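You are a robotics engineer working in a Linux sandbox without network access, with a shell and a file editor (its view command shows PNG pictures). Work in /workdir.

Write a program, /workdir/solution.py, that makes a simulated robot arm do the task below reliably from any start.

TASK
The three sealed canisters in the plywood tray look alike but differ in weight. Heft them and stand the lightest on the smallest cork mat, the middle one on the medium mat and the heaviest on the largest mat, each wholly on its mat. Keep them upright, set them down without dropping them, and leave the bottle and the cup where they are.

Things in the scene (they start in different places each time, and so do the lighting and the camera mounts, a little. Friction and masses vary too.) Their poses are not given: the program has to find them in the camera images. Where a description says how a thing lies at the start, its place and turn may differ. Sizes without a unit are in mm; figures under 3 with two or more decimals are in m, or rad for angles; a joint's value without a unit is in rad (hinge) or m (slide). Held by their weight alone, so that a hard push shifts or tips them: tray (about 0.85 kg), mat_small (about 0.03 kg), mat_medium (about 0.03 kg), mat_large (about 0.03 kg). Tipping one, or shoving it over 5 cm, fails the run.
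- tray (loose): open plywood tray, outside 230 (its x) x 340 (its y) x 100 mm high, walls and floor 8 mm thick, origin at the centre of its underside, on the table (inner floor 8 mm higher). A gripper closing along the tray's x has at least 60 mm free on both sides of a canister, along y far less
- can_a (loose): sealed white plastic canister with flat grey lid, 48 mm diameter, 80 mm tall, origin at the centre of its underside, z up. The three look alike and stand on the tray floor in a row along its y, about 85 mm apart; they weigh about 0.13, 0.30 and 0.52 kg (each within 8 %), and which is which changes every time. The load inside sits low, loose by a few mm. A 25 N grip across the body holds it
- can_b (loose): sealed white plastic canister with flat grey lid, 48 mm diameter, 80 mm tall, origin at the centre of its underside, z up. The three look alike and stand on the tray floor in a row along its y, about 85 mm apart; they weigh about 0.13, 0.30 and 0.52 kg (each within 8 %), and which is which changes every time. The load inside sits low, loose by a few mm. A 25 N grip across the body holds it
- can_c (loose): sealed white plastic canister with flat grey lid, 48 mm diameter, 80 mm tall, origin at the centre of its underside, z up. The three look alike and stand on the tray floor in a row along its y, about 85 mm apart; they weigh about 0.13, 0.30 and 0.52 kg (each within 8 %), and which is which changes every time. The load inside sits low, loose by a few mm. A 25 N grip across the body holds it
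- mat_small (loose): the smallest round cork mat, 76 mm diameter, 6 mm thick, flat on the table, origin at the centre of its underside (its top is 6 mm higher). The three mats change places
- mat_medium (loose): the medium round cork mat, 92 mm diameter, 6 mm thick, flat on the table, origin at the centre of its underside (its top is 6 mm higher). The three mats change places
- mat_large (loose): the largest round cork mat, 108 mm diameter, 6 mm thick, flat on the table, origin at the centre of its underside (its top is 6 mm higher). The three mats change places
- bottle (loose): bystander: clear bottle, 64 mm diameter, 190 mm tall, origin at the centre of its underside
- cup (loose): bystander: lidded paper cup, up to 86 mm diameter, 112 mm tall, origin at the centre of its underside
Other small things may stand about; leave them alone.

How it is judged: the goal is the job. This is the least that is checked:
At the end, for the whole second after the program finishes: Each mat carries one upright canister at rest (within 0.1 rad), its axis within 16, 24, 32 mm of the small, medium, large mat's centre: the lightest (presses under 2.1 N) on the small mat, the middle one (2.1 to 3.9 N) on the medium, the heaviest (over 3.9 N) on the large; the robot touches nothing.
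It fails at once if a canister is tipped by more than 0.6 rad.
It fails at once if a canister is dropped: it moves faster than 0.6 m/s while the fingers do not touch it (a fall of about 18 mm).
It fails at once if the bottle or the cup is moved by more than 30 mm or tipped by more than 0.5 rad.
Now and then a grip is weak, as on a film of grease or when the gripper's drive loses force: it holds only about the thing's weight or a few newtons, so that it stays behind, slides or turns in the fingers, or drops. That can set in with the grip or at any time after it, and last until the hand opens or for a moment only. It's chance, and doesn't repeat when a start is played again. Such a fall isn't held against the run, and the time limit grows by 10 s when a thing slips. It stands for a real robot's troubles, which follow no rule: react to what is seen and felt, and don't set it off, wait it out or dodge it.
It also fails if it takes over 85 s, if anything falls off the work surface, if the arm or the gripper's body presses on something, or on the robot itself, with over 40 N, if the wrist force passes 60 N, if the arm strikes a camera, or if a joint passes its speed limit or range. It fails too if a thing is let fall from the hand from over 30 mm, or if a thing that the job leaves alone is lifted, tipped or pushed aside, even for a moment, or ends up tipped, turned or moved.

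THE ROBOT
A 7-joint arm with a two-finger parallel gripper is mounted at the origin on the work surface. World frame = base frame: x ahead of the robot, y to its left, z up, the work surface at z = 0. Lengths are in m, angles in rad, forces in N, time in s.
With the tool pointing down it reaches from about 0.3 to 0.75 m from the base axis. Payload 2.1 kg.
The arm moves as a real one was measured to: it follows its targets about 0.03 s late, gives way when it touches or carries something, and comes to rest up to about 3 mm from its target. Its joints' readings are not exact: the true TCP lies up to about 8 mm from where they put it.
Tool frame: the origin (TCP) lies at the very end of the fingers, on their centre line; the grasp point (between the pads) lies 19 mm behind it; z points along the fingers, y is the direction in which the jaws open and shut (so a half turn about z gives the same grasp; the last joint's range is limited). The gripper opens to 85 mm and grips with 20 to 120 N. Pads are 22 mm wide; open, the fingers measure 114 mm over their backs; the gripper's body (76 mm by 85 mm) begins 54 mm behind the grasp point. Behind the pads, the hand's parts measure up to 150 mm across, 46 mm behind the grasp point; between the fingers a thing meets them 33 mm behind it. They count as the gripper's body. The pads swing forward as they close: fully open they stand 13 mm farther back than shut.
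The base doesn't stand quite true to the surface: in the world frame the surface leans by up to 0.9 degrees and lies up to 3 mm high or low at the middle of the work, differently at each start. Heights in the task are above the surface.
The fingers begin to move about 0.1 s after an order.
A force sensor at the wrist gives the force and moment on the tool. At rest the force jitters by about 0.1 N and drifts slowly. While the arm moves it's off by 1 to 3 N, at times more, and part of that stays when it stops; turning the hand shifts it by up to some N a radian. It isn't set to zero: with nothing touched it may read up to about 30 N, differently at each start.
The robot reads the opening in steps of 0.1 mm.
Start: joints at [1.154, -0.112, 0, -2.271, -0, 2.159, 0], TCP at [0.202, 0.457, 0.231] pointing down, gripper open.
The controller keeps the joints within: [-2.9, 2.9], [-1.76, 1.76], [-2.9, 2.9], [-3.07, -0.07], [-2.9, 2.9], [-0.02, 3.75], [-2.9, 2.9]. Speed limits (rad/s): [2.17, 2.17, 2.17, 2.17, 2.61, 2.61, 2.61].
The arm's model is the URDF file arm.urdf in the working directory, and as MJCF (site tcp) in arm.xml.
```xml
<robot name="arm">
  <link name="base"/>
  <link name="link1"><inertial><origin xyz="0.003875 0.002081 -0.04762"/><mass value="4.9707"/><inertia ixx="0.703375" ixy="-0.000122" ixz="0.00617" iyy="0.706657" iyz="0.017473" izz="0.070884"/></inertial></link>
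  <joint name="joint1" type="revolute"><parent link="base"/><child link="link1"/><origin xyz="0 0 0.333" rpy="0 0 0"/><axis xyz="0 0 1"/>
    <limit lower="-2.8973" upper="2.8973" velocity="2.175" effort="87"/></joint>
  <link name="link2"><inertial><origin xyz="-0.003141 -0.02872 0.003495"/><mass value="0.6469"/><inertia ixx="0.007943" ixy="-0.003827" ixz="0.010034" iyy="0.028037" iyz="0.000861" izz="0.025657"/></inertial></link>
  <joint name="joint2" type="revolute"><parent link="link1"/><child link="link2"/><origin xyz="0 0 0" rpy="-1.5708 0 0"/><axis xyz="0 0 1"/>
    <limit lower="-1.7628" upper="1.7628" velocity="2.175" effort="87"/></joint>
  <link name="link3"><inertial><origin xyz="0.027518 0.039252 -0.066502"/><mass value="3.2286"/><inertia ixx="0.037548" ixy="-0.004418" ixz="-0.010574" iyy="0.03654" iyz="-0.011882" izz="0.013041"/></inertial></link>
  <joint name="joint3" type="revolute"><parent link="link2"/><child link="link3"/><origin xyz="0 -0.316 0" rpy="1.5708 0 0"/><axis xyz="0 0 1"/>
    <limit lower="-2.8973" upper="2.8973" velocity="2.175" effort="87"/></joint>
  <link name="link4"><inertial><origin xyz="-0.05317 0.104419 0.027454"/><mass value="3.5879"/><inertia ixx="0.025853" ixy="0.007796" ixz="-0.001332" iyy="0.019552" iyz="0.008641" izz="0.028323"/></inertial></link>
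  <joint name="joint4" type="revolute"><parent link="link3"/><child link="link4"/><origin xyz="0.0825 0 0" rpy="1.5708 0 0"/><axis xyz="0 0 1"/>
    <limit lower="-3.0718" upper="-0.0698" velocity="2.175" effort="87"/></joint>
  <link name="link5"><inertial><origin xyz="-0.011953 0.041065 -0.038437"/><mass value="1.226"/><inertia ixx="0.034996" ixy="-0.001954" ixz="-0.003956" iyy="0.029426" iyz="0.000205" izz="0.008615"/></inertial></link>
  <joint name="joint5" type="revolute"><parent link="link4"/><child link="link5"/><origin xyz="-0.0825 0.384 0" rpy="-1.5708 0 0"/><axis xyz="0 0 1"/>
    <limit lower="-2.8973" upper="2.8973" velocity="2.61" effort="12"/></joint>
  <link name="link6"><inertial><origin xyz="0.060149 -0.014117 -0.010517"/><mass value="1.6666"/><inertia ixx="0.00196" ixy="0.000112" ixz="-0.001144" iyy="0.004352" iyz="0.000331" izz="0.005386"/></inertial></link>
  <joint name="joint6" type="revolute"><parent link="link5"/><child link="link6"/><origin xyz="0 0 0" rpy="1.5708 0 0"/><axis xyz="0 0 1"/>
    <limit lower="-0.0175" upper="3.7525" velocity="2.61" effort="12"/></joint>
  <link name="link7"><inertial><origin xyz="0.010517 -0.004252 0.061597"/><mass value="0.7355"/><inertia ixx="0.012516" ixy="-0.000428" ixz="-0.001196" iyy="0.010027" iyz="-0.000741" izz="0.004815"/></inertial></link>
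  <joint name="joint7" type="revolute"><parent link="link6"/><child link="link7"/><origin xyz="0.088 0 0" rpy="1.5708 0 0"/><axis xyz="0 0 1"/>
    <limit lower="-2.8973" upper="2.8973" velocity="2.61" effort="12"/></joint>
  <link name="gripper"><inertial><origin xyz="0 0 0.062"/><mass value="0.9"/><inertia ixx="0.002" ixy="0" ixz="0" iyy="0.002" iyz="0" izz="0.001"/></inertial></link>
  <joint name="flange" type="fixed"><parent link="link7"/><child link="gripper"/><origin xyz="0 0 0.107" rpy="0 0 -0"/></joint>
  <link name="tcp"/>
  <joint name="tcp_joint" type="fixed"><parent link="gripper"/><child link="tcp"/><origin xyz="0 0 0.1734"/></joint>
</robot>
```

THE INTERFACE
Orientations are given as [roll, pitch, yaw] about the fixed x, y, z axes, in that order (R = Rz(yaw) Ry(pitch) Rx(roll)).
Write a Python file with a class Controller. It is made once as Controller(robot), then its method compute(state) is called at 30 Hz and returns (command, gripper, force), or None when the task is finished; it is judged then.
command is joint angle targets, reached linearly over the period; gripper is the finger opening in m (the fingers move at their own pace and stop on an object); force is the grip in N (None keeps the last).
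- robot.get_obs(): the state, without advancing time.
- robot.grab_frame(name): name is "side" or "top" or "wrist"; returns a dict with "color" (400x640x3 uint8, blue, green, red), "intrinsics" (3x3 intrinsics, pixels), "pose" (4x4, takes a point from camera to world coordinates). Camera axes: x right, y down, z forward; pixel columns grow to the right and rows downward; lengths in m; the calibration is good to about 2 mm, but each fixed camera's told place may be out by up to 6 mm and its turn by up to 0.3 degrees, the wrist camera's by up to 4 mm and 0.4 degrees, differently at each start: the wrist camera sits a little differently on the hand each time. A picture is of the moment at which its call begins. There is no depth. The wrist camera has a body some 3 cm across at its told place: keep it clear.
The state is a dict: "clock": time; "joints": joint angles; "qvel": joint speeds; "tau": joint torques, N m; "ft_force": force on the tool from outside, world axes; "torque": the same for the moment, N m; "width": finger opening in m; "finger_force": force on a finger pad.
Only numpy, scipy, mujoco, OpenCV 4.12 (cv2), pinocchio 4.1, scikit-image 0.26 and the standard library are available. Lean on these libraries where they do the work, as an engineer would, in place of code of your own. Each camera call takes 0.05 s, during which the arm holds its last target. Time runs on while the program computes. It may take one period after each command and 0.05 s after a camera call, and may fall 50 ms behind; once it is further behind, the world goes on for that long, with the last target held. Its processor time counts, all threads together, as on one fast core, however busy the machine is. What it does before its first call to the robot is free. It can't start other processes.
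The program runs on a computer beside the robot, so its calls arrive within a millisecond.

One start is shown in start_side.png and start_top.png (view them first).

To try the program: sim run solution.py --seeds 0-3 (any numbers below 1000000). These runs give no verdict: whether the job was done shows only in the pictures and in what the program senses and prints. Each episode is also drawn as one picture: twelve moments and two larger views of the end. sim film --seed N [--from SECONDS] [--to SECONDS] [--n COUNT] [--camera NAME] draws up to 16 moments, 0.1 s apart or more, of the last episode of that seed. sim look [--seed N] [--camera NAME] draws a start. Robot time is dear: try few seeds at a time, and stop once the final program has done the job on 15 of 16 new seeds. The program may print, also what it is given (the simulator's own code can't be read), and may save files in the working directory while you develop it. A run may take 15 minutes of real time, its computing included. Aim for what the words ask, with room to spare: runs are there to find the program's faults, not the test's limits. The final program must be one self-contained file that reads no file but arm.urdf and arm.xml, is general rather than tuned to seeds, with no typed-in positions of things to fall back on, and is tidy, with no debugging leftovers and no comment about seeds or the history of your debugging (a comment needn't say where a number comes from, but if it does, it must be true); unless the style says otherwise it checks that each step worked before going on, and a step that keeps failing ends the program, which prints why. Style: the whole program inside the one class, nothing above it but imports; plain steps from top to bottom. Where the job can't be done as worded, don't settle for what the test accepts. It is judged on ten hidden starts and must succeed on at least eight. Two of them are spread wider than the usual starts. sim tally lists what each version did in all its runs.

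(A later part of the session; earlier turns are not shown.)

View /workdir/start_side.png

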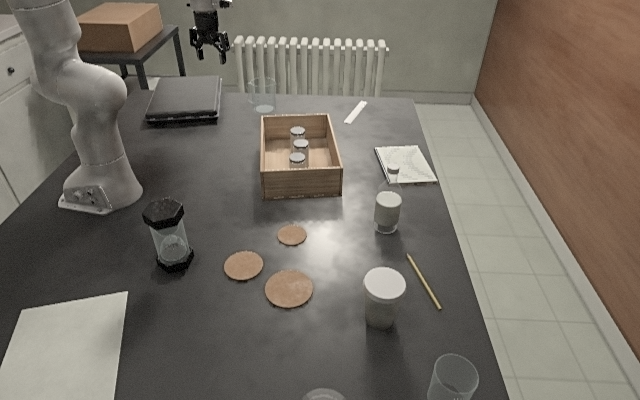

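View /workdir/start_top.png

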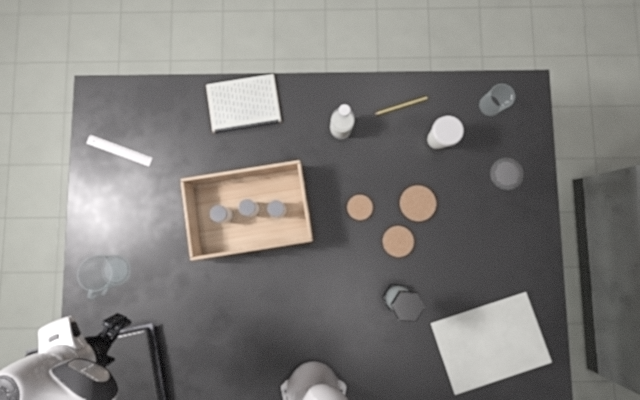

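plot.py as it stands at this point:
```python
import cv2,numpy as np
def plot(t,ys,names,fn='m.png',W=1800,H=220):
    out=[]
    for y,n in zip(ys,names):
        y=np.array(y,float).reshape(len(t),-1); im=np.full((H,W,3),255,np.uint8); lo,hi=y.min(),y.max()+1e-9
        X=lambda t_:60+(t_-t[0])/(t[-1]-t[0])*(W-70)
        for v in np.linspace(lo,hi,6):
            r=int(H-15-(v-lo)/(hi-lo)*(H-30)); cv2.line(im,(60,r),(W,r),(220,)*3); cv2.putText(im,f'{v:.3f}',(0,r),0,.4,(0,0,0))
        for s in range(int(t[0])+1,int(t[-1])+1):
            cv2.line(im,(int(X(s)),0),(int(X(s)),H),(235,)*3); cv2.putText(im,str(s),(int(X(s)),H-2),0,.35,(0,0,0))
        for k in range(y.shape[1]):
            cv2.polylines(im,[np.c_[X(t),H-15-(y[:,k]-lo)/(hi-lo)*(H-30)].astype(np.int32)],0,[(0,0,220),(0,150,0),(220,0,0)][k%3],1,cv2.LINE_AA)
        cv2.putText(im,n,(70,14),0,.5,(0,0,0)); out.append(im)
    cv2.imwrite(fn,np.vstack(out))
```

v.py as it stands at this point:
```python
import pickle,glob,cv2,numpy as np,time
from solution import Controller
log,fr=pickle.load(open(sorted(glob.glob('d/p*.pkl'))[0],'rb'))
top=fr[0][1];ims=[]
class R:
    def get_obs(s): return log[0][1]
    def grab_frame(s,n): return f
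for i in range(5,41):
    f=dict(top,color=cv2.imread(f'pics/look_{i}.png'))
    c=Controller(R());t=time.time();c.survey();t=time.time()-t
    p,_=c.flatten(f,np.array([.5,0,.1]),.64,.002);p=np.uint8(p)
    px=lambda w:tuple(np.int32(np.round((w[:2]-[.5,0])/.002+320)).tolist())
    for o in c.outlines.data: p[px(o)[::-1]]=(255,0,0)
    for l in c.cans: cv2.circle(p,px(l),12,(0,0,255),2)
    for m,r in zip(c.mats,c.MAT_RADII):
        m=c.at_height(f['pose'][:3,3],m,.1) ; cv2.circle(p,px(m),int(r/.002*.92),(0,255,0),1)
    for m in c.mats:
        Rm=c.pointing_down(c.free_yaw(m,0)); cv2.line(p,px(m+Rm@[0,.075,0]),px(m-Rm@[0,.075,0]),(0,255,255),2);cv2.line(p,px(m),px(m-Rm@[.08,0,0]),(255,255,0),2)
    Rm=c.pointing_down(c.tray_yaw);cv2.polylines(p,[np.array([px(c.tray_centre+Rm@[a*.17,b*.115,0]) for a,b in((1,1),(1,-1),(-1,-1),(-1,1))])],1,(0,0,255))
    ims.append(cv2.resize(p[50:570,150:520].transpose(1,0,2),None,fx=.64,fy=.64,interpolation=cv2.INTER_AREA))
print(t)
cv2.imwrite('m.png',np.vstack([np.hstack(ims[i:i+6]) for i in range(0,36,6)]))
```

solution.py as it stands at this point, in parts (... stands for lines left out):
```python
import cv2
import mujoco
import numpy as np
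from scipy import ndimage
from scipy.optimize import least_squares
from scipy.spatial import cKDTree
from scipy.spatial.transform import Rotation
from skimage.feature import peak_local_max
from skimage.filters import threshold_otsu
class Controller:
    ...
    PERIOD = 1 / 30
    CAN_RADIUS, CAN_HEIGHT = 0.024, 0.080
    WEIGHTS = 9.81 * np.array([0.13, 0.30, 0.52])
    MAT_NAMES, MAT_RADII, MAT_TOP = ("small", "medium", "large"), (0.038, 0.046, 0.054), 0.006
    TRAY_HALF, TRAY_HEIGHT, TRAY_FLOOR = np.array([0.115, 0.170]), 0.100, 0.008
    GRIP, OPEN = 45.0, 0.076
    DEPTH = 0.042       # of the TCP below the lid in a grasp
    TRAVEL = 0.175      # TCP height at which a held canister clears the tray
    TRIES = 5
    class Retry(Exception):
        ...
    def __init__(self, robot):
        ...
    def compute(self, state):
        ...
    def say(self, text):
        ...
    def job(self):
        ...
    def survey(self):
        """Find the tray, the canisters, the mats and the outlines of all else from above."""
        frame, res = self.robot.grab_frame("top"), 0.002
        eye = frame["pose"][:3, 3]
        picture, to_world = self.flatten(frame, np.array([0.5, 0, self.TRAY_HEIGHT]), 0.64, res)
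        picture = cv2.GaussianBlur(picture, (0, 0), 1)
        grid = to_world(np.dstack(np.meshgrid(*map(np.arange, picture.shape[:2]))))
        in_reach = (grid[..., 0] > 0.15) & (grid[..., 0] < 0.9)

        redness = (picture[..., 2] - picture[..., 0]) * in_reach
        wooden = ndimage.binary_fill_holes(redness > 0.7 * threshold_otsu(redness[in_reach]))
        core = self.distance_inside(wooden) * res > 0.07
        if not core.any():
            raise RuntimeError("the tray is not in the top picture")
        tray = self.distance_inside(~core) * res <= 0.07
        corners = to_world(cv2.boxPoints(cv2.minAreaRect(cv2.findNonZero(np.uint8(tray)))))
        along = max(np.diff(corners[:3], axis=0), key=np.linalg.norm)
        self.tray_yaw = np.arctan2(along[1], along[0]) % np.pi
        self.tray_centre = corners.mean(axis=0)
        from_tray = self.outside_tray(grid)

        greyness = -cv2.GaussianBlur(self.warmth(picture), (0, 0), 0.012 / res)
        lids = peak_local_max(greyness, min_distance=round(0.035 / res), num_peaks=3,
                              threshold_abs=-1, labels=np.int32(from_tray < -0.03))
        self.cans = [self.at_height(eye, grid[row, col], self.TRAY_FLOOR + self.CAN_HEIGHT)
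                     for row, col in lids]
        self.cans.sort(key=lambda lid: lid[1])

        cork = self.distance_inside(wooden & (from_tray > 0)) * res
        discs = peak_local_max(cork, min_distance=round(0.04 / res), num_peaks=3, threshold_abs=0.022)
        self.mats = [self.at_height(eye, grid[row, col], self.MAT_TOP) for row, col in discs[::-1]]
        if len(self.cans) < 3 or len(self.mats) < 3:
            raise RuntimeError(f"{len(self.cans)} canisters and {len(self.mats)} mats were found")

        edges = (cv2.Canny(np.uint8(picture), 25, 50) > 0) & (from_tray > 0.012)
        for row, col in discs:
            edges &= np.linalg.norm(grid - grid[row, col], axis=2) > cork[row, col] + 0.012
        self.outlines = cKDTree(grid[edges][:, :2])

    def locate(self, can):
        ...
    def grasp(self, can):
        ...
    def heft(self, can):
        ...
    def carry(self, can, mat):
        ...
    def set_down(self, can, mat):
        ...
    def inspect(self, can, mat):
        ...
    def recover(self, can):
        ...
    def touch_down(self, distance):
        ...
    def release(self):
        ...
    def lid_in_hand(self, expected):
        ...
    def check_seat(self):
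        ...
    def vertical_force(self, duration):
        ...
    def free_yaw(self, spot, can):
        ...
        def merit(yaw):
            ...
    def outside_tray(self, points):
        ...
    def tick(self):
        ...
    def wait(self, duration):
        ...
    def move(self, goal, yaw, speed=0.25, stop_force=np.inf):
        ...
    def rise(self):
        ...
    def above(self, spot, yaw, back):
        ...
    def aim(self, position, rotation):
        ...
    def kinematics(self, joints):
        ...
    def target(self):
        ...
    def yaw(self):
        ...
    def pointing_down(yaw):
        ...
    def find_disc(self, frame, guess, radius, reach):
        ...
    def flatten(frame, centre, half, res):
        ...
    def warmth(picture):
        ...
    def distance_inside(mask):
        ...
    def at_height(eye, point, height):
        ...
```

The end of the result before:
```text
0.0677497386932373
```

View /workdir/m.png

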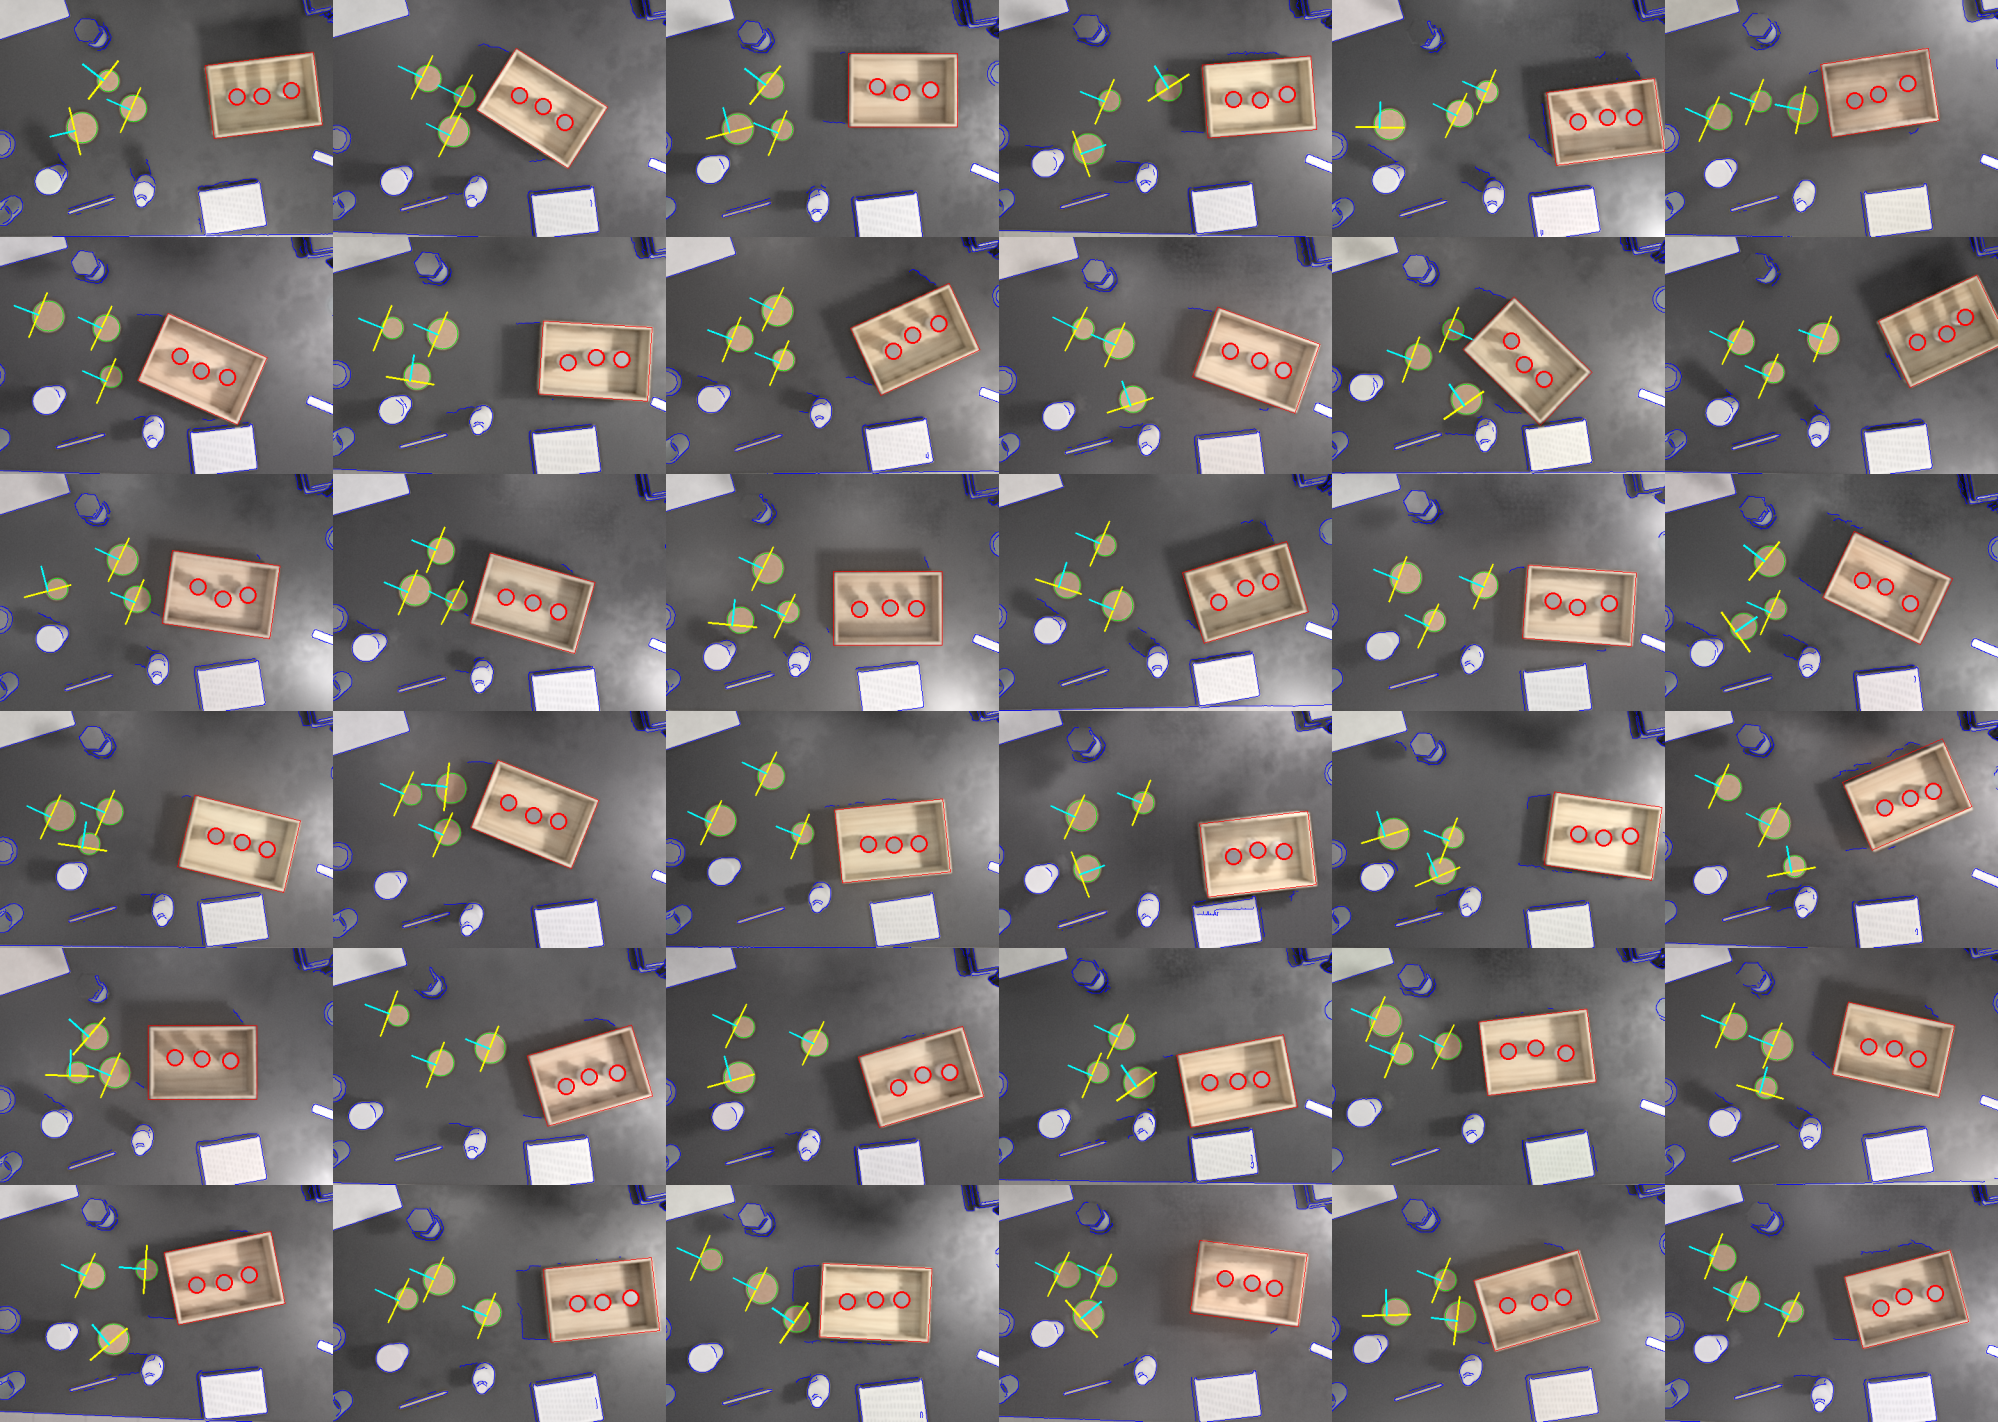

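```bash
cd /workdir; sed -i 's/np.uint8(picture), 25, 50/np.uint8(picture), 45, 80/' solution.py; cat solution.py tail.py > dev.py; sim run dev.py --seeds 0-2
```

```text
seed 0: ran (46.98 s, 0.07 s of it while the program computed)
  peaks (forces smoothed over 0.04 s; joint_speed as a share of its limit): {'wrist_N': 8.46, 'joint_speed': 0.5}
  printed:
      5.1 s  seat [ -1.8  -1.5 -45.5]
      6.2 s  seat [ -2.2  -1.5 -45.9]
      6.2 s  canister 0 weighs 1.49 N: small mat
      7.0 s  seat [ -2.   -1.4 -45.9]
      9.4 s  seat [ -3.6  -1.5 -47.6]
     11.8 s  touched [-1.3  0.4  1.1]
     13.6 s  canister 0 stands 2.5 mm from the mat's centre
     18.9 s  canister 1: its lid is not seen between the fingers
     24.4 s  seat [ 16.4  -1.4 -26.1]
     25.6 s  seat [ -2.7  -1.4 -31.8]
     25.6 s  canister 1: it slid 20 mm in the fingers
     32.5 s  canister 1: its lid is not seen between the fingers
     38.0 s  canister 1: its lid is not seen between the fingers
     43.5 s  canister 1: its lid is not seen between the fingers
    Giving up: canister 1 was not placed in 5 tries
    d/r1799213980.91.pkl
seed 1: ran (41.53 s, 0.09 s of it while the program computed)
  peaks (forces smoothed over 0.04 s; joint_speed as a share of its limit): {'wrist_N': 8.19, 'joint_speed': 0.53}
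  printed:
      4.6 s  seat [ -1.3   2.9 -43.2]
      5.8 s  seat [ -1.3   2.9 -43.2]
      5.8 s  canister 0 weighs 2.59 N: medium mat
      6.6 s  seat [ -1.2   2.9 -43.1]
      8.2 s  seat [ -1.8   2.9 -44.4]
     10.6 s  touched [-1.5  0.1  0.6]
     12.4 s  canister 0 stands 3.0 mm from the mat's centre
     17.0 s  seat [ -2.    2.9 -43.6]
     18.2 s  seat [ -2.    2.8 -43.6]
     18.2 s  canister 1 weighs 1.40 N: small mat
     19.0 s  seat [ -1.9   3.  -43.4]
     21.3 s  seat [ -2.1   3.  -44.6]
     23.7 s  touched [-1.1  0.4  0.1]
     25.5 s  canister 1 stands 3.6 mm from the mat's centre
     30.9 s  seat [ -2.2   2.8 -43.8]
     32.0 s  seat [ -2.1   2.7 -43.6]
     32.0 s  canister 2 weighs 5.28 N: large mat
     32.9 s  seat [ -1.9   2.7 -43.3]
     35.9 s  seat [ -2.2   2.6 -44. ]
     38.4 s  touched [-1.4  0.7 -1.2]
     40.2 s  canister 2 stands 2.7 mm from the mat's centre
     40.2 s  all three canisters stand on their mats
    d/r1799213974.38.pkl
seed 2: ran (51.61 s, 0.07 s of it while the program computed)
  peaks (forces smoothed over 0.04 s; joint_speed as a share of its limit): {'wrist_N': 8.15, 'joint_speed': 0.45}
  printed:
      5.1 s  seat [ -5.   -0.8 -47.9]
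      6.3 s  seat [ -4.9  -0.7 -47.4]
      6.3 s  canister 0 weighs 5.09 N: large mat
      7.1 s  seat [ -3.3  -0.5 -47.3]
      8.5 s  seat [ -4.7  -0.4 -48.3]
     10.8 s  touched [-2.2  0.4  1.3]
     12.7 s  canister 0 stands 1.9 mm from the mat's centre
     17.0 s  seat [ -6.   -0.7 -50.1]
     18.1 s  seat [ -6.   -0.6 -49.9]
     18.1 s  canister 1 weighs 1.63 N: small mat
     18.9 s  seat [ -6.2  -0.6 -50.2]
     20.3 s  seat [ -4.6  -1.  -49. ]
     22.8 s  touched [-1.4  0.2  0.2]
     24.6 s  canister 1 stands 2.9 mm from the mat's centre
     28.9 s  seat [ -5.1  -0.4 -47.7]
     30.0 s  seat [ -5.1  -0.5 -47.8]
     30.0 s  canister 2 weighs 2.89 N: medium mat
     30.8 s  canister 2: its lid is not seen between the fingers
     41.9 s  seat [ -7.7  -0.4 -48.7]
     43.1 s  seat [ -7.6  -0.5 -48.5]
     43.1 s  canister 2 weighs 2.52 N: medium mat
     43.9 s  seat [ -7.8  -0.1 -48.3]
     46.1 s  seat [ -7.5  -0.6 -48.7]
     48.5 s  touched [-1.7  0.9  1.1]
     50.3 s  canister 2 stands 4.4 mm from the mat's centre
     50.3 s  all three canisters stand on their mats
    d/r1799213987.19.pkl
seed 0 drawn, picture: /workdir/pics/film_5_0.png
seed 1 drawn, picture: /workdir/pics/film_5_1.png
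seed 2 drawn, picture: /workdir/pics/film_5_2.png
3 run
```

```bash
cd /workdir; cat > fits.py <<'E'
import pickle,sys,cv2,numpy as np
ims=[]
for fn in sys.argv[1:]:
  log,fr,fits=pickle.load(open(fn,'rb'))
  for t,i,g,r,a,o,d in fits:
    if d is None: im=cv2.resize(fr[i][1]['color'],(200,200))
    else:
        p,e,c,q,v=d;k=200/p.shape[0];im=cv2.resize(np.uint8(p),(200,200),interpolation=cv2.INTER_CUBIC)
        for x in e: cv2.circle(im,tuple(np.int32((x+.5)*k).tolist()),1,(0,255,0) if abs(np.linalg.norm(x-c[:2])-c[2])<.6 else (0,0,255),-1)
        cv2.putText(im,f'{t:.1f} q{q:.2f} v{v:.2f} r{c[2]:.1f}',(2,12),0,.45,(255,0,0) if o is not None else (0,0,255))
    ims.append(im)
while len(ims)%9: ims.append(ims[0]*0)
cv2.imwrite('m.png',np.vstack([np.hstack(ims[i:i+9]) for i in range(0,len(ims),9)]))
E
python3 fits.py d/r1799213980.91.pkl d/r1799213974.38.pkl d/r1799213987.19.pkl
```

View /workdir/m.png

View /workdir/pics/film_5_2.png

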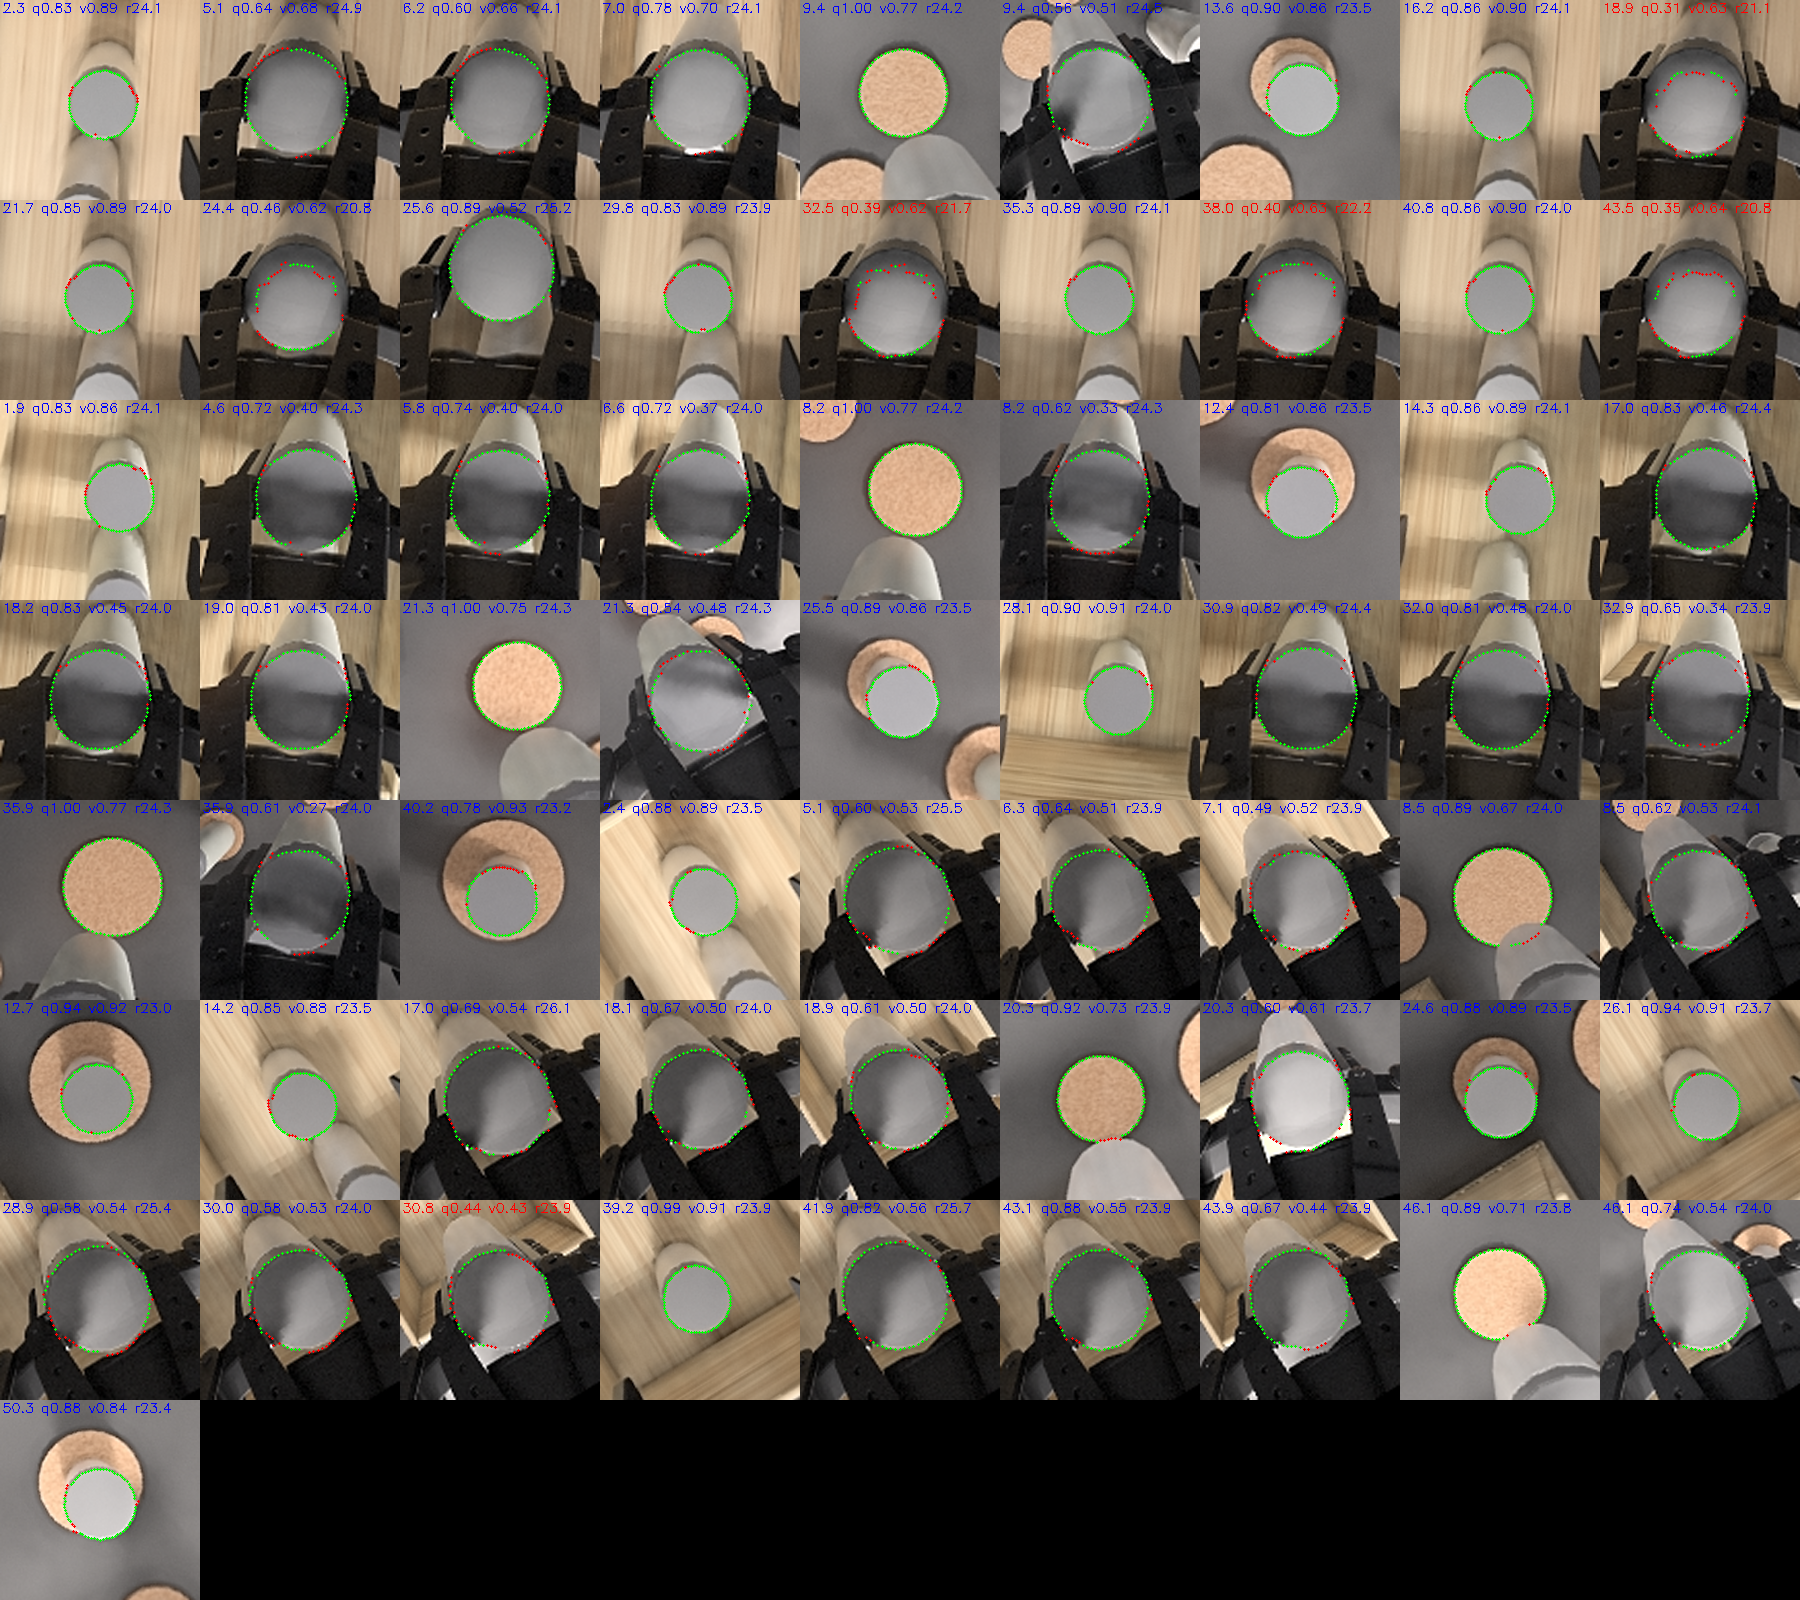

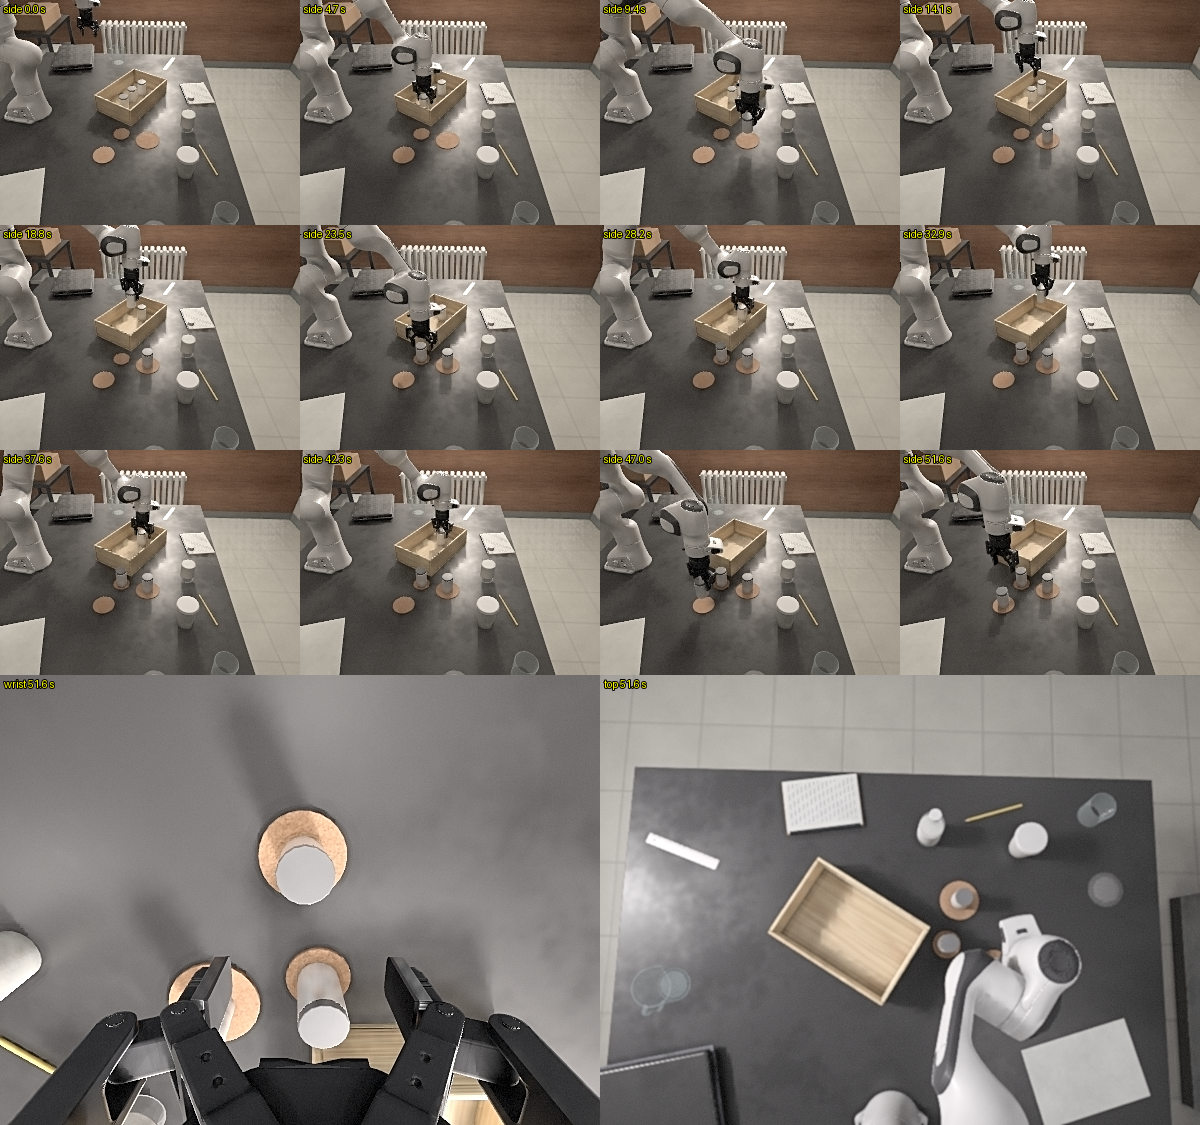

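```bash
cd /workdir; cat > v.py <<'E'
import pickle,glob,cv2,numpy as np,time
from solution import Controller
from plot import plot
np.set_printoptions(precision=1,suppress=True)
def seam(self,frame,st,x):
    position, rotation = self.kinematics(st["joints"])
    y, z, turn = np.meshgrid(np.arange(-0.007, 0.0071, 0.0005), np.arange(-0.048, 0.0, 0.0005), np.linspace(-0.8, 0.8, 21), indexing="ij")
    ring = np.stack([x - self.CAN_RADIUS * np.cos(turn), y + self.CAN_RADIUS * np.sin(turn), z], axis=-1)
    seen = (position + ring @ rotation.T - frame["pose"][:3, 3]) @ frame["pose"][:3, :3] @ frame["intrinsics"].T
    bright = ndimage.map_coordinates(np.log(frame["color"].mean(axis=2) + 30), [seen[..., 1] / seen[..., 2], seen[..., 0] / seen[..., 2]], order=1)
    step = (bright[:, 6:] - bright[:, :-6]).mean(axis=2)
    i, j = np.unravel_index(step.argmax(), step.shape)
    s2=step.copy(); s2[:,max(0,j-8):j+9]=0
    return 1000*np.array([x, y[i, 0, 0], z[0, j + 3, 0]]), round(step.max(),2), round(s2.max(),2)
from scipy import ndimage
ims=[]
for fn in sorted(glob.glob('d/r*.pkl')):
    log,fr,fits=pickle.load(open(fn,'rb'))
    class R:
        def get_obs(s): return log[0][1]
    c=Controller(R());print(fn)
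    for t,i,g,r,a,o,d in fits:
        if a[0]==0.012:
            t0=time.time();print(round(t,1),*seam(c,fr[i][1],fr[i][2],0),round(time.time()-t0,3))
g=lambda k:np.array([l[1][k] for l in log])
t=g('clock');F=g('ft_force');P=np.array([c.kinematics(q)[0] for q in g('joints')])
plot(t,[P[:,2],F[:,2],F[:,:2]-F[0,:2],g('width'),g('finger_force')],['z','Fz','Fxy','w','ff'],H=280)
cv2.imwrite('w.png',fr[3][1]['color'])
E
python3 v.py
```

View /workdir/m.png

View /workdir/w.png

```text
d/r1799213974.38.pkl
4.6 [  0.    2.5 -31. ] 0.35 0.1 0.011
5.8 [  0.    2.5 -31. ] 0.35 0.1 0.008
6.6 [  0.    2.5 -31. ] 0.31 0.1 0.008
8.2 [  0.    2.5 -31. ] 0.4 0.12 0.008
17.0 [  0.   2. -30.] 0.34 0.09 0.008
18.2 [  0.    1.5 -30. ] 0.33 0.09 0.008
19.0 [  0.   2. -30.] 0.31 0.11 0.008
21.3 [  0.    2.5 -30. ] 0.41 0.13 0.008
30.9 [  0.    2.  -30.5] 0.3 0.08 0.008
32.0 [  0.   2. -30.] 0.3 0.08 0.008
32.9 [  0.   2. -30.] 0.26 0.09 0.009
35.9 [  0.    2.5 -30.5] 0.41 0.14 0.008
d/r1799213980.91.pkl
5.1 [  0.  -2. -29.] 0.3 0.14 0.01
6.2 [  0.  -2. -29.] 0.28 0.14 0.009
7.0 [  0.  -2. -29.] 0.3 0.11 0.009
9.4 [  0.  -2. -30.] 0.51 0.16 0.009
18.9 [  0.  -3. -29.] 0.26 0.24 0.01
24.4 [  0.  -3. -24.] 0.25 0.22 0.009
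25.6 [  0.   -2.5 -13. ] 0.25 0.1 0.008
32.5 [  0.  -2. -39.] 0.25 0.24 0.008
38.0 [  0.  -2. -29.] 0.26 0.23 0.008
43.5 [  0.   -3.  -29.5] 0.25 0.24 0.008
d/r1799213987.19.pkl
5.1 [  0.   -2.  -27.5] 0.33 0.2 0.01
6.3 [  0.   -2.  -27.5] 0.32 0.19 0.008
7.1 [  0.   -1.5 -27.5] 0.26 0.15 0.008
8.5 [  0.   -1.  -27.5] 0.47 0.12 0.008
17.0 [  0.   -1.5 -27.5] 0.3 0.27 0.008
18.1 [  0.   -1.5 -27.5] 0.29 0.26 0.008
18.9 [  0.   -1.5 -27.5] 0.29 0.22 0.008
20.3 [  0.   -1.5 -28.5] 0.39 0.1 0.008
28.9 [  0.   -1.5 -27. ] 0.31 0.24 0.008
30.0 [  0.   -1.5 -27. ] 0.3 0.25 0.008
30.8 [  0.  -1. -27.] 0.31 0.27 0.008
41.9 [  0.   -2.  -21.5] 0.32 0.23 0.008
43.1 [  0.  -2. -21.] 0.29 0.25 0.008
43.9 [  0.  -2. -21.] 0.3 0.26 0.008
46.1 [  0.   -1.5 -22. ] 0.36 0.12 0.008
```

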